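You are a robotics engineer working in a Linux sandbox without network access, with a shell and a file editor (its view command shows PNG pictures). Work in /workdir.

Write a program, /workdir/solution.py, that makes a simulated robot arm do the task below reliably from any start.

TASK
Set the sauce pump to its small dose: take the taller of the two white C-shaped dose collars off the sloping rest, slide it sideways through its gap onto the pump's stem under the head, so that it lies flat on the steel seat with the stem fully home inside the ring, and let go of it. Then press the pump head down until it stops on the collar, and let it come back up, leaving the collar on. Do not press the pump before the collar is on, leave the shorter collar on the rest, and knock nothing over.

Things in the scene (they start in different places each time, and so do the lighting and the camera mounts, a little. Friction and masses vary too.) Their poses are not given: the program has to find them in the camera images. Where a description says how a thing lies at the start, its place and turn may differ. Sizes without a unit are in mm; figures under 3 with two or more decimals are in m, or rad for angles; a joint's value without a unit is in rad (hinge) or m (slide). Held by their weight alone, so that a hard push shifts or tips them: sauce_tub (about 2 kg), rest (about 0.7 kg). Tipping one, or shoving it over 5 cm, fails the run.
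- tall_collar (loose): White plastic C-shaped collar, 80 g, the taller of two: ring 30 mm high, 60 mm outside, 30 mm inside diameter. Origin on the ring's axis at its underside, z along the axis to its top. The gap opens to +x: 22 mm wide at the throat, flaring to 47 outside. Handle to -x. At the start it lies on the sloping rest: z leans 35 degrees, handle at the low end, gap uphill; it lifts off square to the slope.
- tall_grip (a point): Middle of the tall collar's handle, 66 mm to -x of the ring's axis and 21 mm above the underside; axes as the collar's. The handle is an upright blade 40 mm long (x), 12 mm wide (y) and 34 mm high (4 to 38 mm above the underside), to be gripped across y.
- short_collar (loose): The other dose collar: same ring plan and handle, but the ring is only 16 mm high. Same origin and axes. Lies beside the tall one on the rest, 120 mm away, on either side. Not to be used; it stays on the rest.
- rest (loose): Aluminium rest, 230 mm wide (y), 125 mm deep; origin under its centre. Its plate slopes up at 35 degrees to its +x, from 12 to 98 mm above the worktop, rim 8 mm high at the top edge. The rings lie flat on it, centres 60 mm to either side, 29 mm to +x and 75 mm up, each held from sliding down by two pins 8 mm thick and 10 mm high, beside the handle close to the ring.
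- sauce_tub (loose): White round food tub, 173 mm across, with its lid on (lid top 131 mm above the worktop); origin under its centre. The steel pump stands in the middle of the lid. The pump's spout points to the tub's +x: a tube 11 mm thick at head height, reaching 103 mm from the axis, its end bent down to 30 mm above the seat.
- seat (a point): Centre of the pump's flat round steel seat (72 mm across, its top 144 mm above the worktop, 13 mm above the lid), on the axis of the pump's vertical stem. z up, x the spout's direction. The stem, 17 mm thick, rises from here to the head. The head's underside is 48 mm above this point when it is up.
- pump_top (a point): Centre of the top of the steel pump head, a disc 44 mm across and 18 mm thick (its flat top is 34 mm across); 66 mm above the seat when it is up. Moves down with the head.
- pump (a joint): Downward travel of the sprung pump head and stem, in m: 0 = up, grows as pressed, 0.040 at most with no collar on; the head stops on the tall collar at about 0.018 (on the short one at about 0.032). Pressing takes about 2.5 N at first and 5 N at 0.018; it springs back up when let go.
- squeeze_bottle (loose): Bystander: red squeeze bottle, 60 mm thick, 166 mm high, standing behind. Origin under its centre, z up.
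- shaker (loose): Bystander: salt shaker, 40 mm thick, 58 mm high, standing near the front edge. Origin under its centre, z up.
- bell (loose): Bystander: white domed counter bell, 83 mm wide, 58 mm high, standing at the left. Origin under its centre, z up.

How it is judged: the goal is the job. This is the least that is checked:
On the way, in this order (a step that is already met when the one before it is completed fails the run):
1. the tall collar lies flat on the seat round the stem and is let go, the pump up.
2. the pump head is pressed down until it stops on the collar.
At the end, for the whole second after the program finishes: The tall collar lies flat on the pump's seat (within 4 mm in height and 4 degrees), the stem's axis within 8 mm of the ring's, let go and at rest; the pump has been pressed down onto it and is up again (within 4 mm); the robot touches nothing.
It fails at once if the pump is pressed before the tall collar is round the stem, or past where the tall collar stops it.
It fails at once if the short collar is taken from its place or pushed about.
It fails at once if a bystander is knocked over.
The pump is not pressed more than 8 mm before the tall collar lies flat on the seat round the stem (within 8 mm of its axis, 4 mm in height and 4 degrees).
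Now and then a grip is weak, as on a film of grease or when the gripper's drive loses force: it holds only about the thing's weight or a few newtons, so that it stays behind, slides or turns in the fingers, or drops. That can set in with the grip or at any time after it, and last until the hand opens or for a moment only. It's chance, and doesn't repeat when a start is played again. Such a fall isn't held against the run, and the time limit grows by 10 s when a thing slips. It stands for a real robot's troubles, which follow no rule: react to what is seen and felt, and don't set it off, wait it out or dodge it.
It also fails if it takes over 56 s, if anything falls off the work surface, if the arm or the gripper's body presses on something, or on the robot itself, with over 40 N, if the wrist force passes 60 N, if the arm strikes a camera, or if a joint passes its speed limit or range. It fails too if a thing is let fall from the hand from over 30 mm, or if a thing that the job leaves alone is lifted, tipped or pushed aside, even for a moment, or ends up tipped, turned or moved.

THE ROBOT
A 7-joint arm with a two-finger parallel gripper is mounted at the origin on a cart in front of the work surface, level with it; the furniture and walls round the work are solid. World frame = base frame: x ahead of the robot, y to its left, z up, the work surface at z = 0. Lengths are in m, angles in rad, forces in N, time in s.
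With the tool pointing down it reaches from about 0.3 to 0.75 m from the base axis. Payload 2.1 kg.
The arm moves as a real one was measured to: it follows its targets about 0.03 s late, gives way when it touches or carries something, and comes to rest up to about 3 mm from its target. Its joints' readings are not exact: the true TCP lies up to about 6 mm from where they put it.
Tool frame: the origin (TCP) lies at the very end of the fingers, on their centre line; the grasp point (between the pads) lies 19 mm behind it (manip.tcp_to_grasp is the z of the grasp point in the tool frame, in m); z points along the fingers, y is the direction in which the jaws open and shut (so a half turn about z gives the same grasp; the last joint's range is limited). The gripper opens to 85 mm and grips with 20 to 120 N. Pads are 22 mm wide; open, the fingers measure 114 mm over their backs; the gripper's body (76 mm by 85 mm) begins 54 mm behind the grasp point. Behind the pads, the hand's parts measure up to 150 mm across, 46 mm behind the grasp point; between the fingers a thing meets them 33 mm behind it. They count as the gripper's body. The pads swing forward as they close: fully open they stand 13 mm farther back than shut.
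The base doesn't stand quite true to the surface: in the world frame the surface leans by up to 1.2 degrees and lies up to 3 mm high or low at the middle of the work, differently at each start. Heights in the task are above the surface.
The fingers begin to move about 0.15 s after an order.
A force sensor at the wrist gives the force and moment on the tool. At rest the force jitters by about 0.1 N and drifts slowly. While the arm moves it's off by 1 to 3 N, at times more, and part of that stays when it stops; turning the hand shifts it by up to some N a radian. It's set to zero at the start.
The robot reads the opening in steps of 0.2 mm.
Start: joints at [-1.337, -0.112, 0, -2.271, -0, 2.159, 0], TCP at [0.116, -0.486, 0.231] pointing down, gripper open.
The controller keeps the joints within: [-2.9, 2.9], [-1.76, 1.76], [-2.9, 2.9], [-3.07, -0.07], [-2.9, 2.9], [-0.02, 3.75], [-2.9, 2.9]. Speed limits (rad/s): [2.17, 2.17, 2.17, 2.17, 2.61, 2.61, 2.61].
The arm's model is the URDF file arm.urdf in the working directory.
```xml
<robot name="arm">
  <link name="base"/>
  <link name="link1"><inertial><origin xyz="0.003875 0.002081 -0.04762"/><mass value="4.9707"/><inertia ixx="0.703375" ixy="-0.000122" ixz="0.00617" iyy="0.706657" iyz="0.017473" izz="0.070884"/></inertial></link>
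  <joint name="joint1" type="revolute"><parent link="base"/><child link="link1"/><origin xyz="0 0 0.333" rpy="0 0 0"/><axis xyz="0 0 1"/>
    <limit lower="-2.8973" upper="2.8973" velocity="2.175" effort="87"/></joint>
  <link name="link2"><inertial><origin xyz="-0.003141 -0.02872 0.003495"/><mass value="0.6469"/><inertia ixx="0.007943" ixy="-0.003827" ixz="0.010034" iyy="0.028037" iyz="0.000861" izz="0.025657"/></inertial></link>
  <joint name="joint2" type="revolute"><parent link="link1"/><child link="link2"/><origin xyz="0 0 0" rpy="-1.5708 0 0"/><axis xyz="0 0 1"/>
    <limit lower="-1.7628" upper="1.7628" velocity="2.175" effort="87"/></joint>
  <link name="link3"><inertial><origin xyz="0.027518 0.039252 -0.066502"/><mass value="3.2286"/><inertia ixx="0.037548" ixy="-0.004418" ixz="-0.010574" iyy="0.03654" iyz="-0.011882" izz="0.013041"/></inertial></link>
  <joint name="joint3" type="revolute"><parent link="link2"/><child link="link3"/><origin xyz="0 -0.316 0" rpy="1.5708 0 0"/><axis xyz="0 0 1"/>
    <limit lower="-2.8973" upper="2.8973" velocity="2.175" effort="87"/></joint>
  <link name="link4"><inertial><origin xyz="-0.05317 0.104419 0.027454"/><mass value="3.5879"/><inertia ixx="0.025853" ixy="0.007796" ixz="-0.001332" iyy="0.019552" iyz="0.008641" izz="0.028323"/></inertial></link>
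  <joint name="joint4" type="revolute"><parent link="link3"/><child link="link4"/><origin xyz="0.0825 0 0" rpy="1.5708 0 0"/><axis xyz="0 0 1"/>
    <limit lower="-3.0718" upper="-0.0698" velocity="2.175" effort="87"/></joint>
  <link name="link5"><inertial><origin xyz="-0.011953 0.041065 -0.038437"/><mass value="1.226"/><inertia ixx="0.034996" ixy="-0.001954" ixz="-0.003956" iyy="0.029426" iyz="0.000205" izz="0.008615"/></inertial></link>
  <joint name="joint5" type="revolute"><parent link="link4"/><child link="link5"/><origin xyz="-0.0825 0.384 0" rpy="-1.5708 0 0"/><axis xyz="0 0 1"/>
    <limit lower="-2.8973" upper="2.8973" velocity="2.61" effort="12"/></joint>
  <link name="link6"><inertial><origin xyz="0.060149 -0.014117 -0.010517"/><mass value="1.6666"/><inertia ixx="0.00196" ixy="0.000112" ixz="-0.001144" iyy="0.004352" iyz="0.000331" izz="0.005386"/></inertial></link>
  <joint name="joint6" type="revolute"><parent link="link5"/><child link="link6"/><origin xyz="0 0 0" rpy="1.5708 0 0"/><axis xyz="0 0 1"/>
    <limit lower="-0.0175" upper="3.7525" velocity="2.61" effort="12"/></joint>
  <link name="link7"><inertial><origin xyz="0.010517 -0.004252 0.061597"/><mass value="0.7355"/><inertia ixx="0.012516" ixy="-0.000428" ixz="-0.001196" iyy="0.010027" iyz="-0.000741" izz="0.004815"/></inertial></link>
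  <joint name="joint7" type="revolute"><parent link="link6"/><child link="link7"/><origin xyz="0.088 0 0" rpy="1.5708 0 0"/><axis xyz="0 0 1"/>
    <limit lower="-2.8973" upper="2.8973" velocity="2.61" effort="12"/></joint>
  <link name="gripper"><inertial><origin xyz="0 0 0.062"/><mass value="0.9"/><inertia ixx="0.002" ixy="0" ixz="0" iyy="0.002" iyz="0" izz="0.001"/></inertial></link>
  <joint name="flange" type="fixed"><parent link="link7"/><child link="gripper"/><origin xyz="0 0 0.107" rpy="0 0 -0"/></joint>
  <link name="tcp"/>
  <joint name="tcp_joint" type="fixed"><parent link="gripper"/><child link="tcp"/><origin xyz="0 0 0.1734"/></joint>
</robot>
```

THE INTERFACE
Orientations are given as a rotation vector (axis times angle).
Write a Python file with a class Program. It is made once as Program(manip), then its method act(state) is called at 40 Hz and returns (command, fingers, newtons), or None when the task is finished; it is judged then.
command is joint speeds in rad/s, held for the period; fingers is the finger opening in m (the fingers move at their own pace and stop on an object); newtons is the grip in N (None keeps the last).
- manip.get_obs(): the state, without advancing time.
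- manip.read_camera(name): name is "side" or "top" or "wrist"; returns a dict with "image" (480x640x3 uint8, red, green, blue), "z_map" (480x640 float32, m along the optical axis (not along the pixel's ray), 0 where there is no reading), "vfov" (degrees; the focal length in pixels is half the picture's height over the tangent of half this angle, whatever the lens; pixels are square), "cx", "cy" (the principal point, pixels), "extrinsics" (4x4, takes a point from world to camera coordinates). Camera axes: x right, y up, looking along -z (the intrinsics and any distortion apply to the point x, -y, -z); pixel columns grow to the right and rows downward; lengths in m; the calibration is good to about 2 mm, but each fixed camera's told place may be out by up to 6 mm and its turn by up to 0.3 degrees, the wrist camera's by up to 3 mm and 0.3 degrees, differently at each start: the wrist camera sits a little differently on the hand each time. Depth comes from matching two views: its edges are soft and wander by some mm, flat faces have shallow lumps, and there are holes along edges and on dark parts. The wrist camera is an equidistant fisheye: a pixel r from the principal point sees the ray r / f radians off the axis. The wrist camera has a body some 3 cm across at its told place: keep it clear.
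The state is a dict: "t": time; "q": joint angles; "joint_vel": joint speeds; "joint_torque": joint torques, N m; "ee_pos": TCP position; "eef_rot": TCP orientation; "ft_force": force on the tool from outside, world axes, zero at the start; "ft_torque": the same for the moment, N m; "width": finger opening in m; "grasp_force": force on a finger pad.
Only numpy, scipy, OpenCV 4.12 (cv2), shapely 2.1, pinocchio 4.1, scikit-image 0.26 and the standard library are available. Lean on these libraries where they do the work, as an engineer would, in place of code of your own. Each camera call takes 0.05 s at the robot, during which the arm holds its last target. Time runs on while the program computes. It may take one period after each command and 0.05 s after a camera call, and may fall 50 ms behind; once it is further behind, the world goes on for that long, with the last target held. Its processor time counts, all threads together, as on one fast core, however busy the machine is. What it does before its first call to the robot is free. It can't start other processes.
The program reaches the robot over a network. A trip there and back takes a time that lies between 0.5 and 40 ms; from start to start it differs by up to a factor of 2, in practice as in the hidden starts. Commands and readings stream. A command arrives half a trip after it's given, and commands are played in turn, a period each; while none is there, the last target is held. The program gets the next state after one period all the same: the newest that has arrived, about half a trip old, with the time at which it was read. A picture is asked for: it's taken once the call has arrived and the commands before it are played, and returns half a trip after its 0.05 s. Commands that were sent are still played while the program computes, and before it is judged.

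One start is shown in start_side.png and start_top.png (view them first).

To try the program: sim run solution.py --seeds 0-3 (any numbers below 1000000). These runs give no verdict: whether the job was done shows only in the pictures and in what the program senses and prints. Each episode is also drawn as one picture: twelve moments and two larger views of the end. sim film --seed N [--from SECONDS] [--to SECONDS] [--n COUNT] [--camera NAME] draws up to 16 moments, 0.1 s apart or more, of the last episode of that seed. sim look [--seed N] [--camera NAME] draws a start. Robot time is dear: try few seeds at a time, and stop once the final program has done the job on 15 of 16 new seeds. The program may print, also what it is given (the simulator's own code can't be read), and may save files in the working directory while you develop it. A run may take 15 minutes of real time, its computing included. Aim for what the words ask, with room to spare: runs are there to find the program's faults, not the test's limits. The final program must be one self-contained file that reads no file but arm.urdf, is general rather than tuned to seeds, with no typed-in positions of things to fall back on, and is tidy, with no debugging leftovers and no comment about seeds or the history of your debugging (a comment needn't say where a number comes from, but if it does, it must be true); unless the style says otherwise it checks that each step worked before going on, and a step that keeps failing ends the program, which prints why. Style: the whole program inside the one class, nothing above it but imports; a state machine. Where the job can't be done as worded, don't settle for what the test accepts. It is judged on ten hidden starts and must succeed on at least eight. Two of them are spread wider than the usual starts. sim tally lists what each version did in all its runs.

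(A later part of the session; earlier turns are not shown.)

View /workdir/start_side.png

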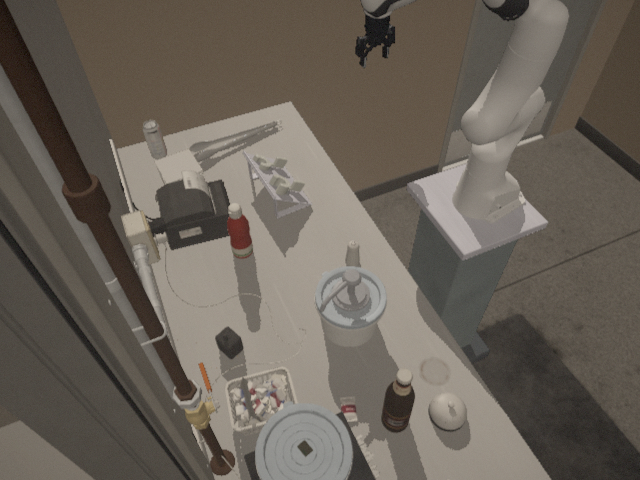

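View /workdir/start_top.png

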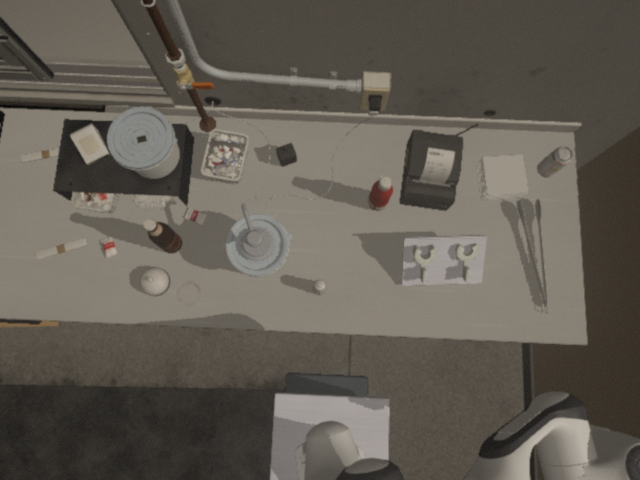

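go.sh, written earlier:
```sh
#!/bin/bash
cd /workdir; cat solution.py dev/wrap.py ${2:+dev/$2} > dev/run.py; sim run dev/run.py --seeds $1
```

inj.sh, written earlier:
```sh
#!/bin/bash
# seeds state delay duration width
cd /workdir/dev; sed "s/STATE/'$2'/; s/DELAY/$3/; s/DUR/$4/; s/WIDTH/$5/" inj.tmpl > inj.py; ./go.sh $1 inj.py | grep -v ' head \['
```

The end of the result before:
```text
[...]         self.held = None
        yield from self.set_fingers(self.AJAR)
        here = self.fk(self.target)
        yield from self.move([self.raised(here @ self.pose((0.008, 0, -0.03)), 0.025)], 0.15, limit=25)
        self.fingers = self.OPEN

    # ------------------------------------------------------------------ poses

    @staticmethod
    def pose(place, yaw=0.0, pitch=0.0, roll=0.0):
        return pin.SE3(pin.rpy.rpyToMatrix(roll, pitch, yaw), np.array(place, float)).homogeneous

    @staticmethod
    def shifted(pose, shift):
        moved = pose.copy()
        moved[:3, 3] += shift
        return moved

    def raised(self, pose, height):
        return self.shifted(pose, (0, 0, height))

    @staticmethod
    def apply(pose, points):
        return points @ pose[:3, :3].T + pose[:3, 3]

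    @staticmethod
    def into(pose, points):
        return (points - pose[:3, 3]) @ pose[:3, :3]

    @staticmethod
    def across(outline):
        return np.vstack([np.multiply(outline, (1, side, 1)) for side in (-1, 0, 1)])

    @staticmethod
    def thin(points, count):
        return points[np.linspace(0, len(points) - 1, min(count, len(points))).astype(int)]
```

```bash
cd /workdir; PYTHONPATH=dev python3 - <<'E'
from ed import Ed
e=Ed('solution.py')
e.rep("from scipy.spatial.transform import Rotation\n","")
e.between("    def set_down_options","    def site(",'''    def set_down_options(self):
        """Poses over free strips of the worktop, for laying the held collar down; the best first.

        The hand tilts back to bring the collar nearer to flat, or at least onto its tips."""
        swing = -self.lean()
        pitch = min(swing - np.clip(swing - np.pi / 4, 0, np.pi / 4), np.radians(95))
        hang = self.pose((0, 0, 0), 0, pitch) @ np.linalg.inv(self.held)
        hang = self.raised(hang, 0.125 - self.pivot(hang)[2])
        strokes = ((0, 0.04),) if pitch > self.ON_TIPS else ((0.09, 0.085), (self.DRAG, 0.085))
        room = cv2.distanceTransform(self.bare, cv2.DIST_L2, 5) * self.CELL
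        x, y, yaw = np.mgrid[0.3:0.72:0.02, -0.5:0.5:0.02, -np.pi:np.pi:np.pi / 8].reshape(3, -1)
        spots, ahead = np.c_[x, y], np.c_[np.cos(yaw), np.sin(yaw)]
        width = np.min([room[self.cells(spots - back * ahead)] for back in np.arange(-0.01, 0.17, 0.03)], axis=0)
        reach = np.linalg.norm(spots - 0.1 * ahead, axis=1)
        facing = np.cross(self.collar[:3, 1], (0, 0, 1))[:2]
        cost = (np.linalg.norm(spots - self.collar[:2, 3], axis=1) - 0.08 * ahead @ facing
                + 20 * (0.08 - width).clip(0) + 3 * (abs(reach - 0.52) - 0.1).clip(0))
        options = []
        for index in np.argsort(cost)[:400:5]:
            start = self.table @ self.pose((*spots[index], 0), yaw[index]) @ hang
            poses = [start] + [self.shifted(start, (*(-back * ahead[index]), -down)) for back, down in strokes]
            if width[index] > 0.04 and min(self.hand_clearance(pose) for pose in poses) > 0:
                options.append(poses)
        return options

''')
e.rep("self.nose_down() < np.radians(82)","self.nose_down() < self.ON_TIPS")
e.rep("laid down\n","laid down\n    ON_TIPS = np.radians(82)        # pitched further, the collar is left standing on its tips\n")
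e.rep("            if path is not None:\n                strain","            if path is not None and min(self.wrist_clearance(waypoint) for waypoint in path[::4]) > 0.01:\n                strain")
e.between("    def clearance(self","    # ------------------------------------------------------------------ moving",'''    def wrist_clearance(self, q):
        pin.forwardKinematics(self.model, self.data, q)
        return self.height_over_map(self.data.oMi[6].translation + self.across(self.WRIST))

    def clearance(self, q):
        """The least clearance of hand, wrist and held collar, also if that should swing down."""
        tool = self.fk(q)
        room = min(self.hand_clearance(tool), self.wrist_clearance(q))
        if self.held is None:
            return room
        collar = [self.apply(tool @ self.held, self.skin[::25]), self.pivot(tool) + self.across(self.SWING)]
        return min(room, self.height_over_map(np.vstack(collar)))

    def is_clear(self, path):
        """Whether a path keeps its distance; next to its ends it may be as close as they are."""
        ramp = np.linspace(-0.008, 0.1 * len(path) / 25, len(path))
        wanted = np.minimum(self.clearance(path[0]) + ramp, self.clearance(path[-1]) + ramp[::-1])
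        return all(self.clearance(q) > min(room, 0.022) for q, room in zip(path, wanted))

    def arc(self, goal):
        """A joint space path to the goal, bowed up or towards the base to clear things, or None."""
        direct = np.linspace(self.target, goal, 25)
        inverses = np.linalg.pinv([self.jacobian(q)[:3] for q in direct])
        bow = 1 - np.linspace(-1, 1, 25)[:, None] ** 4
        inward = -self.fk(direct[12])[:2, 3]
        inward /= np.linalg.norm(inward)
        for size in np.arange(0, 0.25, 0.02):
            for direction in ((0, 0, 1), (*0.8 * inward, 0.6)):
                path = direct + size * bow * (inverses @ direction)
                if not self.intrusion(path, 0.02).any() and self.is_clear(path):
                    return path
        return None

''')
e.rep('''            return self.line(self.target, poses[:1])
''','''            path = self.line(self.target, poses[:1])
            if self.is_clear(path):
                return path
''')
e.rep('''    def route(self, poses):
''','''    def route(self, poses):
        """Joint waypoints to the first pose: a straight line if it is near, else an arc; or None."""
''')
e.rep('''        self.table, self.plate, self.collar = (self.raised(pose, error) for pose in (self.table, self.plate, self.collar))
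''','''        for pose in (self.table, self.plate, self.collar):
            pose[2, 3] += error
''')
e.between("        ring_top = [","        return tub_error",'''        turns = np.radians(range(70, 291, 10))
        ring = np.c_[0.0225 * np.cos(turns), 0.0225 * np.sin(turns), np.full(len(turns), 0.025)]
        places = [self.plate @ self.pose((0, side, 0)) for side in (-0.06, 0.06)]
        self.collar = max(places, key=lambda place: self.heights[self.cells(self.apply(place, ring))].mean())
''')
e.between("    def find_stray","    def fit_collar",'''    def new_clusters(self, view):
        """The largest clusters of points that nothing known accounts for, each with what it lies on."""
        points = view["points"]
        level = self.into(self.raised(self.table, self.worktop_error(view)), points)
        over_map = level[:, 2] > self.skyline[self.cells(level)] + 0.006

        plan = self.into(self.plate @ self.pose((0, 0, 0), 0, self.SLOPE), points)
        at_rest = (abs(plan[:, 0] + 0.029) < 0.08) & (abs(plan[:, 1]) < 0.13)
        not_short = self.collar_distance(self.into(self.short, points)) > 0.008
        over_rest = (self.into(self.plate, points)[:, 2] > 0.012) & not_short

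        pump = self.into(self.table @ self.pose(self.seat, self.spout), points)
        radius = np.hypot(*pump[:, :2].T)
        spout = (pump[:, 0] > 0) & (abs(pump[:, 1]) < 0.012) & (pump[:, 2] > 0.025)
        not_pump = (self.head_distance(pump) > 0.006) & (radius > 0.013) & ~spout
        over_tub = (pump[:, 2] > 0.004) & (pump[:, 2] < 0.09) & not_pump

        new = np.select([radius < 0.11, at_rest], [over_tub, over_rest], over_map)
        new &= (level[:, 2] > 0.008) & (self.into(self.tool(), points)[:, 2] > 0.01)
        new &= cv2.erode(self.worktop, np.ones((3, 3)), borderValue=0)[self.cells(level)] > 0
        occupied = np.zeros(self.MAP_SHAPE, np.uint8)
        occupied[self.cells(level[new])] = 1
        labels = cv2.connectedComponents(cv2.dilate(occupied, np.ones((5, 5))))[1][self.cells(level)] * new
        members = [labels == label + 1 for label in np.argsort(-np.bincount(labels)[1:])[:3]]
        return [(points[member], self.plate if at_rest[member].mean() > 0.5 else self.table) for member in members]

    def find_stray(self, view):
        """The pose of a collar that lies anywhere in the picture, whichever way up; or None."""
        for cluster, ground in self.new_clusters(view):
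            if len(cluster) < 80 or np.ptp(cluster, axis=0).max() > 0.16:
                continue

            def misses(collar):
                return abs(self.collar_distance(self.into(collar, cluster)))

            middle, guesses = cluster.mean(axis=0), []
            for pitch, roll in np.radians([(0, 0), (0, 180), (90, 0), (-15, 90), (-15, -90)]):
                for yaw in np.radians(range(0, 360, 45)):
                    guess = ground @ self.pose((0, 0, 0), yaw, pitch, roll)
                    side = self.skin[self.normals @ guess[:3, :3].T @ (view["camera"][:3, 3] - middle) > 0.05]
                    guess = self.shifted(guess, middle - self.apply(guess, side).mean(axis=0))
                    guesses.append(self.refine(cluster, guess, ((0.03, 150), (0.008, 150))))
            guesses.sort(key=lambda guess: misses(guess).clip(0, 0.004).mean())
            collar = self.fit_collar(view, guesses[:6], hidden=0.6)
            if collar is not None and np.mean(misses(collar) < 0.004) > 0.5:
                return collar
        return None

''')
e.rep('''            rise = (local - (0, 0, self.RING_HEIGHT / 2)) @ collar[2, :3] if collar[2, 2] < 0.6 else local[:, 2] - 0.015
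            local = self.thin(local[(self.collar_distance(local) < gate) & (rise > -0.009)], count)
''','''            up = (0, 0, 1) if collar[2, 2] > 0.6 else collar[2, :3]
            off_ground = (local - (0, 0, self.RING_HEIGHT / 2)) @ up > -0.009
            local = self.thin(local[(self.collar_distance(local) < gate) & off_ground], count)
''')
e.rep('''        return "back_off" if self.state == "align" else "set_down"
''','''        return "back_off" if self.state == "align" else "set_down"
''')
e.save()
E
awk 'length>120{print FILENAME": "FNR": "length}' solution.py; cd dev; export OPENBLAS_NUM_THREADS=1; python3 t2.py | grep -e FAIL -e 'z 0.[345]' | cut -c1-200
cat > inv2.py <<'E'


_B3 = Program
class Program(_B3):
    def leans(s):
        return np.radians([-168]) if s.collar[2,2]<0 else super().leans()
E
cat inv.py inv2.py > inv3.py; ./go.sh 19 inv3.py | grep -v view_; ./inj.sh 23 carry 0.9 0.4 0.03 | grep -v view_
```

```text
[ 0.52 -0.16 -0.46] [-1.87 -0.85  1.96 -2.45  1.73  2.69  2.32] m 0.30 [0.59 0.25 0.14] [-1.64 -0.75  1.7  -2.55  1.44  2.67  2.51] [ 0.38  0.08 -0.12 -2.15 -0.13  2.1   2.46] z 0.32 tilt 37
[ 0.51 -0.29 -0.64] [-0.7   0.43  0.25 -2.12  2.37  3.37  0.87] m 0.12 [0.55 0.26 0.14] [-1.02  0.31  0.56 -2.12  2.52  3.52  0.66] [ 0.39 -0.01 -0.1  -2.27 -0.14  2.13  2.46] z 0.31 tilt 59
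seed 19: ran (53.85 s, 2.6 s of it while the program computed)
  peaks (forces smoothed over 0.04 s; joint_speed as a share of its limit): {'wrist_N': 9.39, 'joint_speed': 0.9}
  printed:
      0.0 s  -> survey  w 85.4 gf 0
      4.0 s  -> grasp  w 85.0 gf 0
      6.7 s  -> lift  w 10.7 gf 80
      8.2 s  held: lean 10.0 tip [-70.7   0.9   8.2]
      8.2 s  -> carry  w 10.7 gf 80
     10.4 s  held: lean -67.6 tip [-55.    0.9  24.6]
     13.8 s  STAGED
     13.8 s  -> search  w 45.0 gf 0
     15.5 s  found the collar at [ 0.427 -0.188  0.027], up [-0.14 -0.01 -0.99]
     15.5 s  -> grasp  w 85.0 gf 0
     20.1 s  -> lift  w 10.7 gf 80
     21.7 s  held: lean -167.8 tip [-60.9  -1.3  33.4]
     21.7 s  the collar sits badly in the fingers
     21.7 s  -> set_down  w 10.7 gf 80
     23.2 s  held: lean -167.9 tip [-60.4  -1.   33.5]
     25.4 s  -> search  w 45.0 gf 0
     26.8 s  found the collar at [ 0.419 -0.204  0.014], up [-1.   -0.02  0.01]
     26.8 s  -> tip_flat  w 85.0 gf 0
     31.0 s  -> search  w 0.0 gf 0
     32.0 s  found the collar at [ 0.42  -0.231 -0.005], up [ 0.01 -0.    1.  ]
     32.0 s  -> grasp  w 85.0 gf 0
     37.6 s  -> lift  w 10.7 gf 80
     39.2 s  held: lean 10.1 tip [-71.8  -0.5   8.5]
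     39.2 s  -> carry  w 10.7 gf 80
     40.5 s  held: lean 10.0 tip [-71.7   0.7   8.4]
     40.5 s  -> align  w 10.7 gf 80
     41.8 s  held: lean 10.0 tip [-71.7   1.3   8.5]
     41.8 s  at the gap: offset [-29.9  -1.5   5.8] mm, tilt 0.1 deg
     42.2 s  held: lean 9.9 tip [-71.7   1.2   8.3]
     42.2 s  at the gap: offset [-29.5  -0.4   6.2] mm, tilt 0.2 deg
     42.2 s  -> insert  w 10.7 gf 80
     45.4 s  -> inspect  w 45.0 gf 0
     46.0 s  on the seat: offset [2.8 0.5 0. ] mm, tilt 0.3 deg
     46.0 s  -> press  w 85.0 gf 0
     50.5 s  pressed 19.1 mm, to a stop
     51.7 s  -> inspect  w 0.0 gf 0
     52.4 s  on the seat: offset [2.9 0.8 0.1] mm, tilt 0.0 deg
     52.4 s  done
     52.4 s  -> None  w 77.9 gf 0
    data/r94403.pkl
seed 19 drawn, picture: /workdir/pics/film_42_19.png
1 run
seed 23: ran (56.74 s, 1.82 s of it while the program computed)
  peaks (forces smoothed over 0.04 s; joint_speed as a share of its limit): {'wrist_N': 13.22, 'joint_speed': 0.76}
  printed:
      0.0 s  -> survey  w 85.4 gf 0
      7.1 s  -> grasp  w 85.0 gf 0
      9.9 s  -> lift  w 10.5 gf 80
     11.5 s  held: lean 9.9 tip [-70.6   1.1   8.5]
     11.5 s  -> carry  w 10.5 gf 80
     15.8 s  the collar has left the hand
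     15.8 s  -> search  w 0.0 gf 0
     17.0 s  found the collar at [ 0.4   -0.133  0.038], up [-0.1  -0.   -0.99]
     17.0 s  -> grasp  w 85.0 gf 0
     22.3 s  -> lift  w 10.7 gf 80
     23.8 s  held: lean -149.7 tip [-56.6  -1.1  31.3]
     23.8 s  the collar sits badly in the fingers
     23.8 s  -> set_down  w 10.7 gf 80
     25.5 s  held: lean -149.9 tip [-56.5  -1.   31.2]
     27.8 s  -> search  w 45.0 gf 0
     29.2 s  found the collar at [ 0.418 -0.14   0.024], up [-1.    0.03 -0.01]
     29.2 s  -> tip_flat  w 85.0 gf 0
     33.3 s  -> search  w 0.0 gf 0
     34.3 s  found the collar at [ 0.429 -0.166  0.005], up [-0.01  0.01  1.  ]
     34.3 s  -> grasp  w 85.0 gf 0
     39.7 s  -> lift  w 10.5 gf 80
     41.3 s  held: lean 9.8 tip [-72.4  -0.9   8.3]
     41.3 s  -> carry  w 10.5 gf 80
     42.8 s  held: lean 9.8 tip [-72.2  -0.8   8.3]
     42.8 s  -> align  w 10.5 gf 80
     44.0 s  held: lean 9.7 tip [-72.2   1.4   8.2]
     44.0 s  at the gap: offset [-30.5  -1.7   5.7] mm, tilt 0.4 deg
     44.4 s  held: lean 9.7 tip [-72.2   1.5   8.2]
     44.4 s  at the gap: offset [-29.8  -0.1   5.8] mm, tilt 0.4 deg
     44.4 s  -> insert  w 10.5 gf 80
     47.6 s  -> inspect  w 45.0 gf 0
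     48.2 s  on the seat: offset [ 1.9 -0.9 -0.2] mm, tilt 0.4 deg
     48.2 s  -> press  w 85.0 gf 0
     53.0 s  pressed 20.9 mm, to a stop
     54.4 s  -> inspect  w 0.0 gf 0
     55.1 s  on the seat: offset [ 1.4 -0.8  0. ] mm, tilt 0.2 deg
     55.1 s  done
     55.1 s  -> None  w 81.2 gf 0
    data/r73510.pkl
seed 23 drawn, picture: /workdir/pics/film_43_23.png
1 run
```

```bash
cd /workdir; PYTHONPATH=dev python3 - <<'E'
from ed import Ed
e=Ed('solution.py')
e.rep('''        stopped = yield from self.push_down(0.007 + self.STROKE + 0.007, 0.018, 11)
        yield from self.wait(0.3)
''','''        stopped = yield from self.push_down(0.007 + self.STROKE + 0.007, 0.018, 9)
        yield from self.wait(0.2)
        # The spring alone would give way; only the collar takes more force with hardly any travel.
        stopped = stopped and (yield from self.push_down(0.0025, 0.008, 4))
        yield from self.wait(0.2)
''')
e.rep("/ 0.85)","/ 0.8)")
e.save()
E
sim run solution.py --seeds 100-107 | grep -v -e printed -e drawn
```

```text
seed 100: ran (24.32 s, 0.79 s of it while the program computed)
  peaks (forces smoothed over 0.04 s; joint_speed as a share of its limit): {'wrist_N': 13.87, 'joint_speed': 0.67}
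     11.7 s  at the gap: offset [-29.5  -1.6   5. ] mm, tilt 0.2 deg
     12.1 s  at the gap: offset [-29.8   0.2   6.1] mm, tilt 0.1 deg
     16.0 s  on the seat: offset [ 2.2 -0.8 -0. ] mm, tilt 0.1 deg
     21.0 s  pressed 18.9 mm, to a stop
     23.0 s  on the seat: offset [ 1.1 -0.9 -0.1] mm, tilt 0.1 deg
     23.0 s  done
seed 101: ran (24.89 s, 0.83 s of it while the program computed)
  peaks (forces smoothed over 0.04 s; joint_speed as a share of its limit): {'wrist_N': 15.65, 'joint_speed': 0.75}
     12.2 s  at the gap: offset [-30.4  -1.5   6.1] mm, tilt 0.1 deg
     12.7 s  at the gap: offset [-30.2  -0.2   6.2] mm, tilt 0.1 deg
     16.5 s  on the seat: offset [1.9 1.8 0.1] mm, tilt 0.4 deg
     21.5 s  pressed 19.5 mm, to a stop
     23.5 s  on the seat: offset [ 0.7 -1.1  0. ] mm, tilt 0.6 deg
     23.5 s  done
seed 102: ran (24.12 s, 0.77 s of it while the program computed)
  peaks (forces smoothed over 0.04 s; joint_speed as a share of its limit): {'wrist_N': 16.16, 'joint_speed': 0.64}
     11.7 s  at the gap: offset [-29.7  -1.9   5.8] mm, tilt 0.3 deg
     12.1 s  at the gap: offset [-30.2  -0.5   6. ] mm, tilt 0.1 deg
     16.0 s  on the seat: offset [ 2.3 -0.5 -0. ] mm, tilt 0.4 deg
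     20.9 s  pressed 16.2 mm, to a stop
     22.8 s  on the seat: offset [ 1.8 -0.9 -0.1] mm, tilt 0.4 deg
     22.8 s  done
seed 103: ran (23.9 s, 0.8 s of it while the program computed)
  peaks (forces smoothed over 0.04 s; joint_speed as a share of its limit): {'wrist_N': 16.44, 'joint_speed': 0.64}
     11.2 s  at the gap: offset [-29.5  -1.7   6.2] mm, tilt 0.4 deg
     11.6 s  at the gap: offset [-30.3  -0.4   6. ] mm, tilt 0.1 deg
     15.4 s  on the seat: offset [ 2.1  1.4 -0. ] mm, tilt 0.5 deg
     20.5 s  pressed 18.9 mm, to a stop
     22.5 s  on the seat: offset [2.5 1.  0.1] mm, tilt 0.7 deg
     22.5 s  done
seed 104: ran (24.67 s, 0.61 s of it while the program computed)
  peaks (forces smoothed over 0.04 s; joint_speed as a share of its limit): {'wrist_N': 15.22, 'joint_speed': 0.63}
     12.0 s  at the gap: offset [-29.6  -1.8   5.7] mm, tilt 0.3 deg
     12.4 s  at the gap: offset [-30.4  -0.3   6. ] mm, tilt 0.2 deg
     16.2 s  on the seat: offset [ 1.4 -1.3  0.2] mm, tilt 0.2 deg
     21.3 s  pressed 19.7 mm, to a stop
     23.3 s  on the seat: offset [ 1.9 -0.8  0.1] mm, tilt 0.3 deg
     23.3 s  done
seed 105: ran (23.71 s, 0.24 s of it while the program computed)
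  peaks (forces smoothed over 0.04 s; joint_speed as a share of its limit): {'wrist_N': 16.74, 'joint_speed': 0.72}
     10.9 s  at the gap: offset [-29.7  -1.4   6.3] mm, tilt 0.3 deg
     11.3 s  at the gap: offset [-30.1  -0.2   5.8] mm, tilt 0.1 deg
     15.2 s  on the seat: offset [ 1.1 -0.4 -0.1] mm, tilt 0.8 deg
     20.3 s  pressed 19.7 mm, to a stop
     22.4 s  on the seat: offset [ 1.4 -0.7  0.1] mm, tilt 0.7 deg
     22.4 s  done
seed 106: ran (23.45 s, 0.37 s of it while the program computed)
  peaks (forces smoothed over 0.04 s; joint_speed as a share of its limit): {'wrist_N': 13.76, 'joint_speed': 0.75}
     10.7 s  at the gap: offset [-29.6  -1.3   5.8] mm, tilt 0.3 deg
     11.2 s  at the gap: offset [-29.8  -0.1   6. ] mm, tilt 0.0 deg
     15.0 s  on the seat: offset [ 1.9  0.3 -0.1] mm, tilt 0.1 deg
     20.1 s  pressed 19.9 mm, to a stop
     22.1 s  on the seat: offset [2.5 0.6 0.1] mm, tilt 0.1 deg
     22.1 s  done
seed 107: ran (23.42 s, 0.47 s of it while the program computed)
  peaks (forces smoothed over 0.04 s; joint_speed as a share of its limit): {'wrist_N': 14.82, 'joint_speed': 0.74}
     11.3 s  at the gap: offset [-29.   -1.1   5.5] mm, tilt 0.3 deg
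     15.1 s  on the seat: offset [ 2.2 -0.7 -0.1] mm, tilt 0.4 deg
     20.1 s  pressed 17.8 mm, to a stop
     22.1 s  on the seat: offset [1.4 0.1 0.2] mm, tilt 0.3 deg
     22.1 s  done
8 run
```

```bash
cd /workdir; sim run solution.py --seeds 108-115 | grep -v -e printed -e 'at the gap'; sim tally | tail -5
```

```text
seed 108: ran (24.07 s, 0.77 s of it while the program computed)
  peaks (forces smoothed over 0.04 s; joint_speed as a share of its limit): {'wrist_N': 16.25, 'joint_speed': 0.78}
     15.7 s  on the seat: offset [3.1 0.7 0.2] mm, tilt 0.2 deg
     20.7 s  pressed 18.0 mm, to a stop
     22.7 s  on the seat: offset [2.4 1.6 0.3] mm, tilt 0.4 deg
     22.7 s  done
seed 109: ran (24.67 s, 0.68 s of it while the program computed)
  peaks (forces smoothed over 0.04 s; joint_speed as a share of its limit): {'wrist_N': 14.85, 'joint_speed': 0.69}
     16.3 s  on the seat: offset [2.8 0.3 0. ] mm, tilt 0.5 deg
     21.3 s  pressed 19.2 mm, to a stop
     23.3 s  on the seat: offset [ 2.5 -0.7  0. ] mm, tilt 0.5 deg
     23.3 s  done
seed 110: ran (23.62 s, 0.65 s of it while the program computed)
  peaks (forces smoothed over 0.04 s; joint_speed as a share of its limit): {'wrist_N': 15.04, 'joint_speed': 0.75}
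     15.1 s  on the seat: offset [2.4 1.  0. ] mm, tilt 0.4 deg
     20.2 s  pressed 20.2 mm, to a stop
     22.3 s  on the seat: offset [ 2.7  0.8 -0.1] mm, tilt 0.4 deg
     22.3 s  done
seed 111: ran (23.9 s, 0.63 s of it while the program computed)
  peaks (forces smoothed over 0.04 s; joint_speed as a share of its limit): {'wrist_N': 15.1, 'joint_speed': 0.73}
     15.5 s  on the seat: offset [3.  1.4 0.1] mm, tilt 0.6 deg
     20.6 s  pressed 19.5 mm, to a stop
     22.5 s  on the seat: offset [3.  1.1 0.2] mm, tilt 0.7 deg
     22.5 s  done
seed 112: ran (30.62 s, 0.46 s of it while the program computed)
  peaks (forces smoothed over 0.04 s; joint_speed as a share of its limit): {'wrist_N': 17.86, 'joint_speed': 0.8}
     22.1 s  on the seat: offset [ 2.2 -0.8  0. ] mm, tilt 0.3 deg
     27.2 s  pressed 19.5 mm, to a stop
     29.3 s  on the seat: offset [ 1.6 -0.6 -0. ] mm, tilt 0.5 deg
     29.3 s  done
seed 113: ran (23.56 s, 0.73 s of it while the program computed)
  peaks (forces smoothed over 0.04 s; joint_speed as a share of its limit): {'wrist_N': 15.3, 'joint_speed': 0.76}
     15.3 s  on the seat: offset [2.7 1.4 0.1] mm, tilt 0.4 deg
     20.3 s  pressed 18.0 mm, to a stop
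     22.2 s  on the seat: offset [ 2.8 -0.3 -0.1] mm, tilt 0.3 deg
     22.2 s  done
seed 114: ran (23.61 s, 1.08 s of it while the program computed)
  peaks (forces smoothed over 0.04 s; joint_speed as a share of its limit): {'wrist_N': 14.7, 'joint_speed': 0.76}
     15.4 s  on the seat: offset [ 1.9 -0.1  0.1] mm, tilt 0.3 deg
     20.3 s  pressed 17.4 mm, to a stop
     22.2 s  on the seat: offset [ 2.6 -0.2 -0. ] mm, tilt 0.2 deg
     22.2 s  done
seed 115: ran (24.38 s, 1.27 s of it while the program computed)
  peaks (forces smoothed over 0.04 s; joint_speed as a share of its limit): {'wrist_N': 13.24, 'joint_speed': 0.79}
      5.0 s  the two collars not told apart
     16.3 s  on the seat: offset [ 2.  -0.2 -0. ] mm, tilt 0.6 deg
     21.1 s  pressed 15.8 mm, to a stop
     23.0 s  on the seat: offset [ 2.2 -0.5 -0.1] mm, tilt 0.8 deg
     23.0 s  done
seed 108 drawn, picture: /workdir/pics/film_59_108.png
seed 109 drawn, picture: /workdir/pics/film_59_109.png
seed 110 drawn, picture: /workdir/pics/film_59_110.png
seed 111 drawn, picture: /workdir/pics/film_59_111.png
seed 112 drawn, picture: /workdir/pics/film_59_112.png
seed 113 drawn, picture: /workdir/pics/film_59_113.png
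seed 114 drawn, picture: /workdir/pics/film_59_114.png
seed 115 drawn, picture: /workdir/pics/film_59_115.png
8 run
version 18, dev/run.py: 1 runs, on seeds 22; peak wrist force 14 N, highest fall 1 mm, largest shift of a thing to be left alone 0 mm
version 19, dev/run.py: 2 runs, on seeds 23-24; peak wrist force 14 N, highest fall 126 mm, largest shift of a thing to be left alone 1 mm
version 20, dev/run.py: 1 runs, on seeds 19; peak wrist force 9 N, highest fall 9 mm, largest shift of a thing to be left alone 0 mm
version 21, dev/run.py: 1 runs, on seeds 23; peak wrist force 13 N, highest fall 104 mm, largest shift of a thing to be left alone 1 mm
version 22, solution.py as it stands: 16 runs, on seeds 100-115; peak wrist force 18 N, highest fall 0 mm, largest shift of a thing to be left alone 0 mm
```

View /workdir/pics/film_59_112.png

View /workdir/pics/film_59_115.png

```bash
cd /workdir; sim tally; sim film --seed 115 --from 3.5 --to 23 --n 16 --camera wrist; grep -n -i -e seed -e debug -e pickle -e 'open(' solution.py; wc -l solution.py
```

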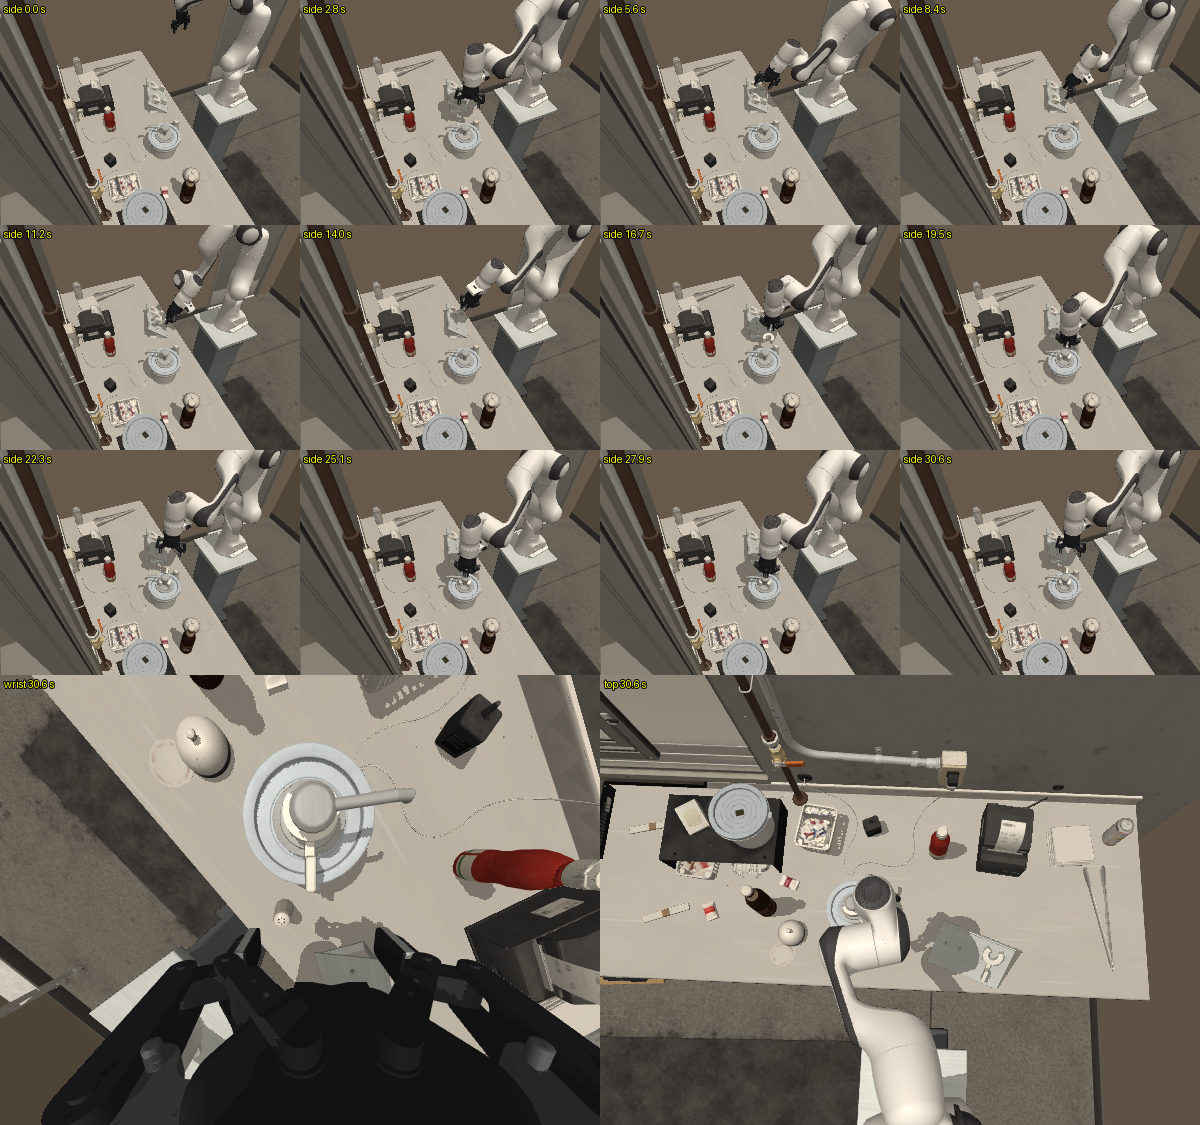

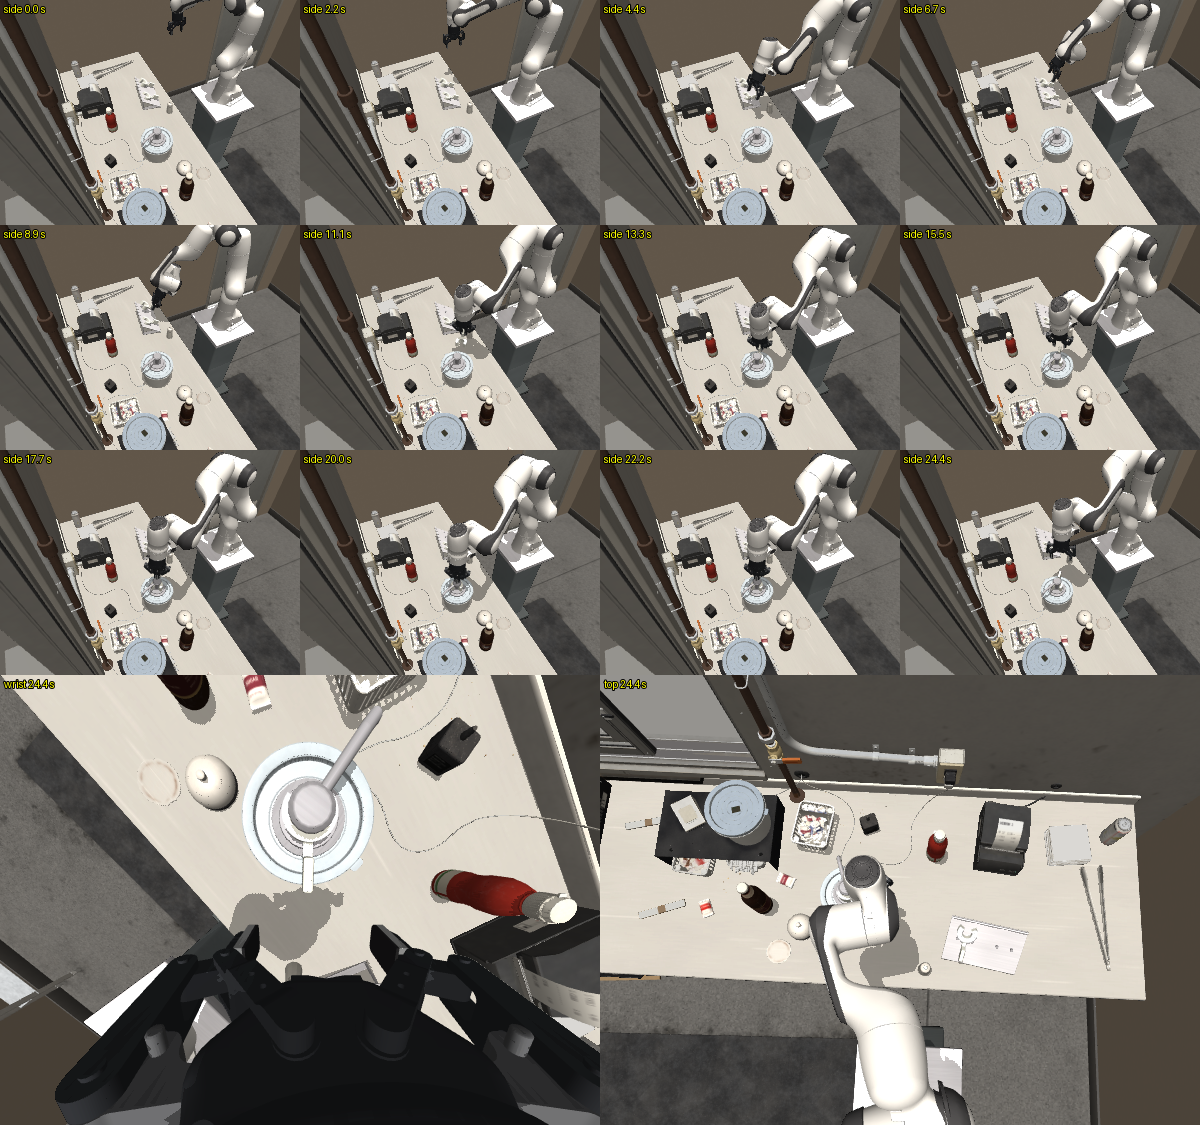

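```text
versions 1-10: 28 runs
version 11, dev/run.py: 1 runs, on seeds 15; peak wrist force 14 N, highest fall 0 mm, largest shift of a thing to be left alone 0 mm
version 12, dev/run.py: 2 runs, on seeds 16-17; peak wrist force 7 N, highest fall 80 mm, largest shift of a thing to be left alone 1 mm
version 13, dev/run.py: 1 runs, on seeds 18; peak wrist force 5 N, highest fall 7 mm, largest shift of a thing to be left alone 0 mm
version 14, dev/run.py: 2 runs, on seeds 19-20; peak wrist force 14 N, highest fall 4 mm, largest shift of a thing to be left alone 0 mm
version 15, dev/run.py: 1 runs, on seeds 18; peak wrist force 14 N, highest fall 6 mm, largest shift of a thing to be left alone 0 mm
version 16, dev/run.py: 2 runs, on seeds 18,21; peak wrist force 14 N, highest fall 33 mm, largest shift of a thing to be left alone 31 mm
version 17, dev/run.py: 1 runs, on seeds 20; peak wrist force 14 N, highest fall 5 mm, largest shift of a thing to be left alone 0 mm
version 18, dev/run.py: 1 runs, on seeds 22; peak wrist force 14 N, highest fall 1 mm, largest shift of a thing to be left alone 0 mm
version 19, dev/run.py: 2 runs, on seeds 23-24; peak wrist force 14 N, highest fall 126 mm, largest shift of a thing to be left alone 1 mm
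version 20, dev/run.py: 1 runs, on seeds 19; peak wrist force 9 N, highest fall 9 mm, largest shift of a thing to be left alone 0 mm
version 21, dev/run.py: 1 runs, on seeds 23; peak wrist force 13 N, highest fall 104 mm, largest shift of a thing to be left alone 1 mm
version 22, solution.py as it stands: 16 runs, on seeds 100-115; peak wrist force 18 N, highest fall 0 mm, largest shift of a thing to be left alone 0 mm
picture: /workdir/pics/part_3_115.png
1015 solution.py
```

View /workdir/pics/film_36_18.png

View /workdir/pics/film_37_21.png

```bash
cd /workdir/dev; cat > stop.py <<'E'


_B2 = Program
class Program(_B2):
    def state_grasp(s):
        yield from s.wait(.025)
        return None
E
./go.sh 115 stop.py
```

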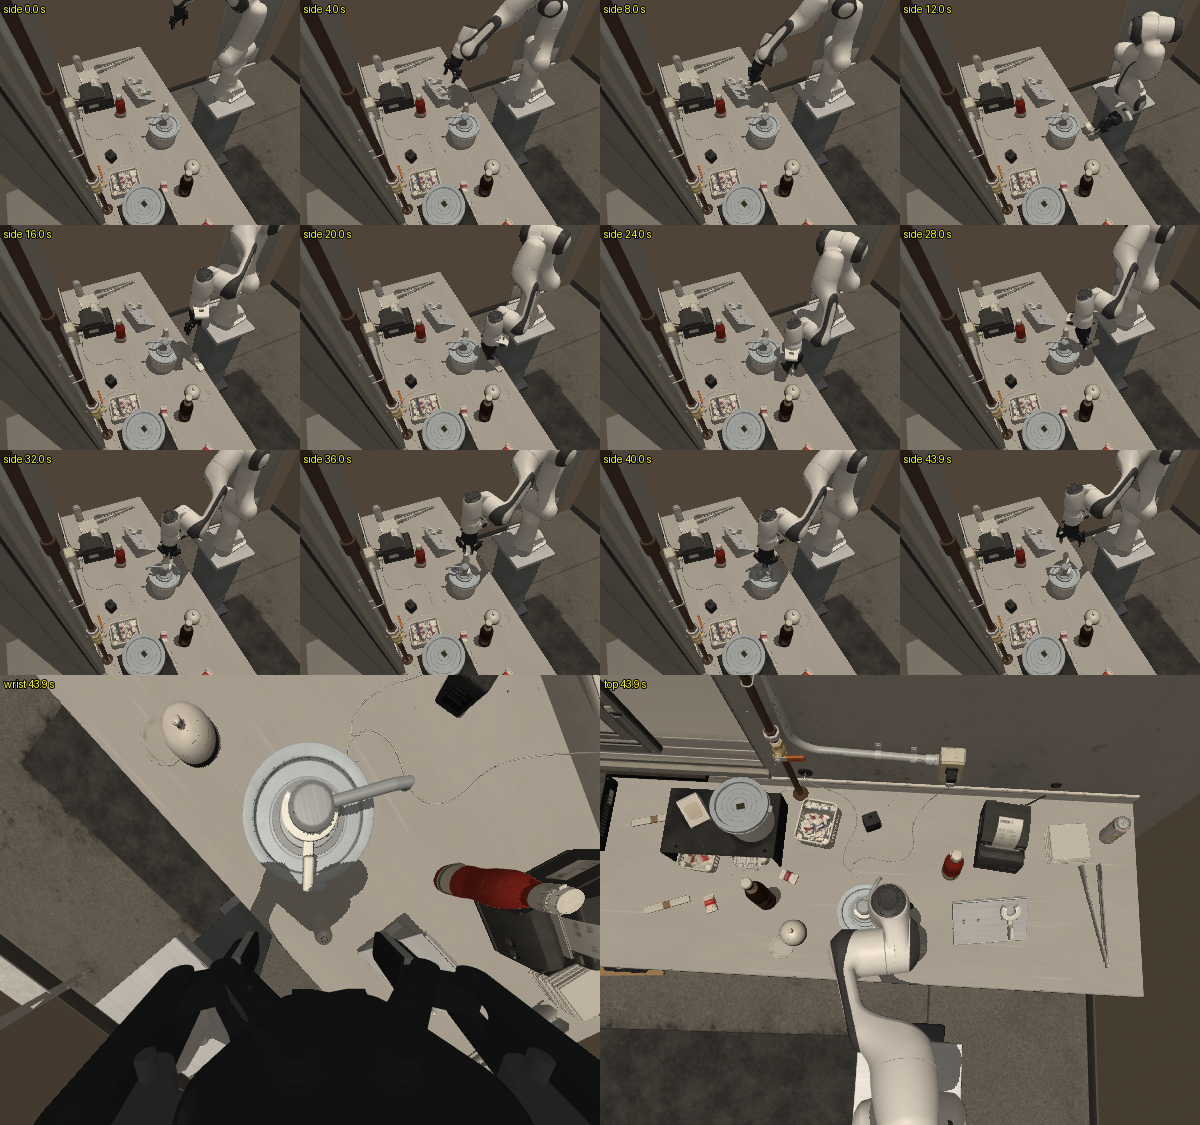

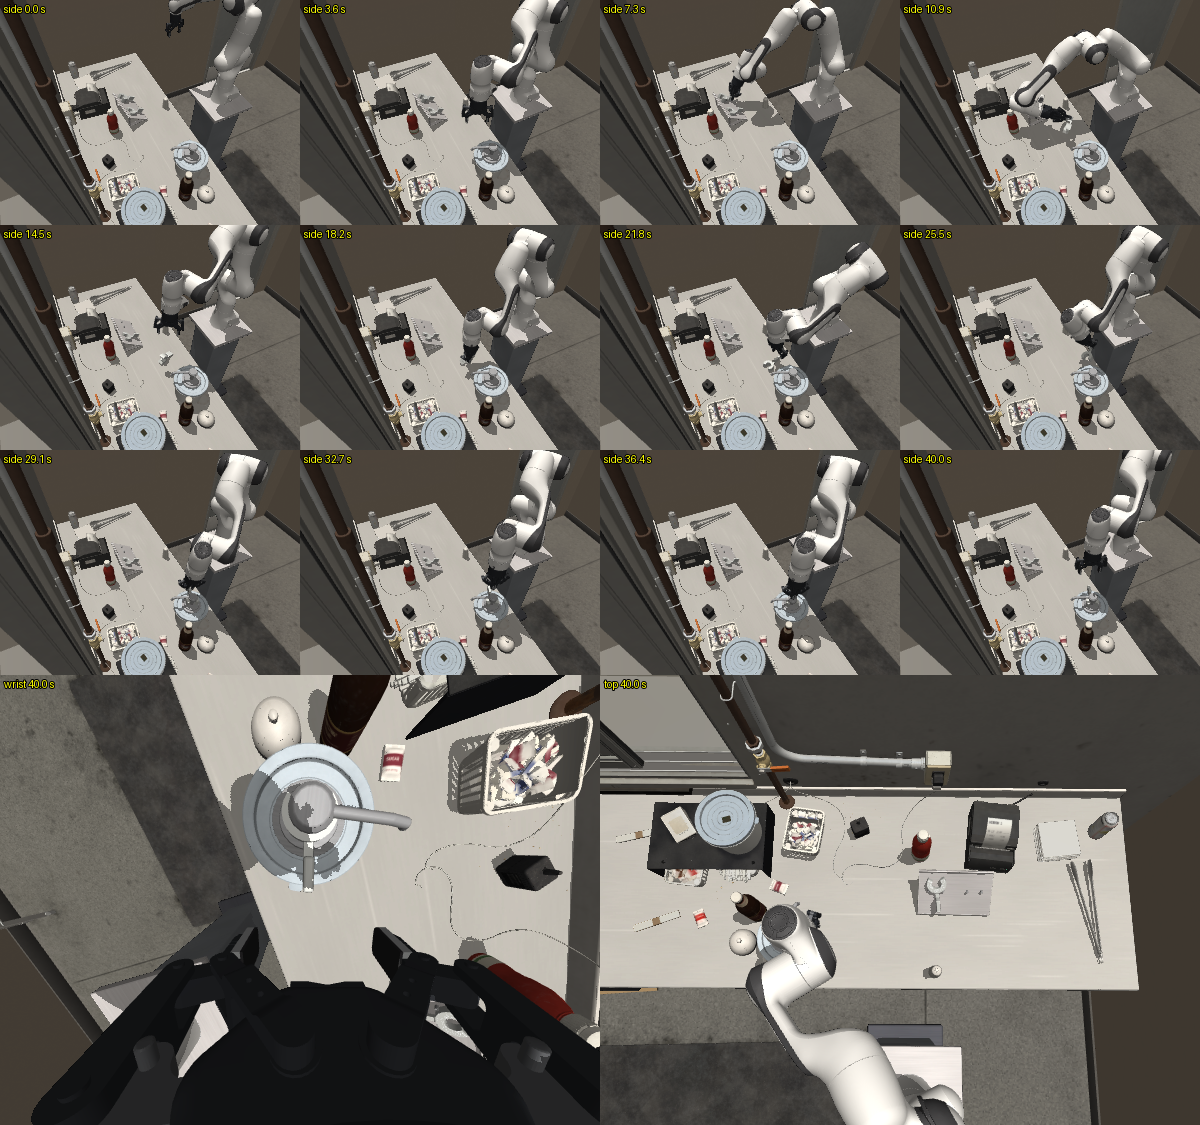

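```text
seed 115: ran (5.37 s, 0.27 s of it while the program computed)
  peaks (forces smoothed over 0.04 s; joint_speed as a share of its limit): {'wrist_N': 3.82, 'joint_speed': 0.76}
  printed:
      0.0 s  -> survey  w 85.4 gf 0
      0.0 s  -> view_pump  w 85.4 gf 0
      2.7 s  -> view_rest  w 85.0 gf 0
      4.0 s  -> grasp  w 85.0 gf 0
      4.1 s  -> None  w 85.0 gf 0
    data/r90146.pkl
seed 115 drawn, picture: /workdir/pics/film_60_115.png
1 run
```

```bash
cd /workdir/dev; export OPENBLAS_NUM_THREADS=1; cat > t6.py <<'E'
from t3 import *
for i,s in enumerate(sh):
    if s[0]=='top' or i>1:
        n,st_,st,im,z,k,h=s;v=L(i);r=im.astype(int);red=(r[...,0]>1.8*r[...,1])&(r[...,0]>1.8*r[...,2])&(z>0)
        P=p.apply(v['camera'],p.rays[n][red]*z[red,None]);P=P[(P[:,2]>.06)&(P[:,2]<.11)&(P[:,1]<.15)&(P[:,0]>.5)]
        if len(P)>30:
            from scipy.optimize import least_squares
            c=least_squares(lambda c:(np.hypot(*(P[:,:2]-c).T)-.028)*1e3,P[:,:2].mean(0)+[.02,0],loss='cauchy').x
            print(st_,round(st['t'],1),len(P),c*1e3)
E
python3 t6.py 20423; echo; python3 t6.py 98243
cat > t7.py <<'E'
from t3 import *
p.calibrate_wrist_camera(L(1));e=p.worktop_error(L(2));p.plate[2,3]+=e;P0=p.plate.copy();v=L(3)
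assert p.locate_collars(v);C=p.collar.copy();print('prior error',(np.linalg.inv(p.plate)@P0)[:3,3]*1e3)
P1=p.plate.copy();rng=np.random.default_rng(0);res=[]
for k in range(60):
    d=rng.uniform(-1,1,4)*[.02,.015,.005,.09];p.plate=p.pose(P1[:3,3]+d[:3],d[3])@p.pose(-P1[:3,3])@P1
    n=next((t for t in range(1,5) if p.locate_collars(v)),0);res.append(n)
    if n!=1 or np.linalg.norm(p.collar[:3,3]-C[:3,3])>.002:print(d*[1e3,1e3,1e3,57],n,np.linalg.norm(p.collar[:3,3]-C[:3,3])*1e3)
print(np.bincount(res))
E
python3 t7.py 90146; python3 t7.py 73510
```

```text
True [0.48 0.38 0.14]
view_rest 4.8 2589 [742.61 -29.28]
grasp 5.5 3330 [742.63 -28.88]
lift 8.8 2948 [742.35 -28.46]
search 14.3 1353 [765.98 -26.88]
inspect 31.9 432 [765.45 -27.35]
inspect 38.6 491 [766.35 -27.39]

True [0.53 0.16 0.14]
survey 0.0 90 [691.61 -99.27]
view_pump 2.9 1481 [ 689.41 -100.48]
view_rest 4.1 2436 [ 684.53 -100.18]
grasp 4.8 1668 [685.62 -99.83]
lift 8.1 614 [685.55 -99.77]
carry 29.9 62 [688.66 -99.3 ]
align 31.1 69 [689.64 -98.27]
inspect 35.4 1391 [ 688.67 -100.96]
inspect 42.2 1422 [ 688.9  -100.34]
True [0.59 0.2  0.14]
prior error [-9.04 -9.53  5.71]
[ 0 60]
True [0.59 0.2  0.14]
prior error [  1.29 -12.     0.25]
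[ 0 60]
```

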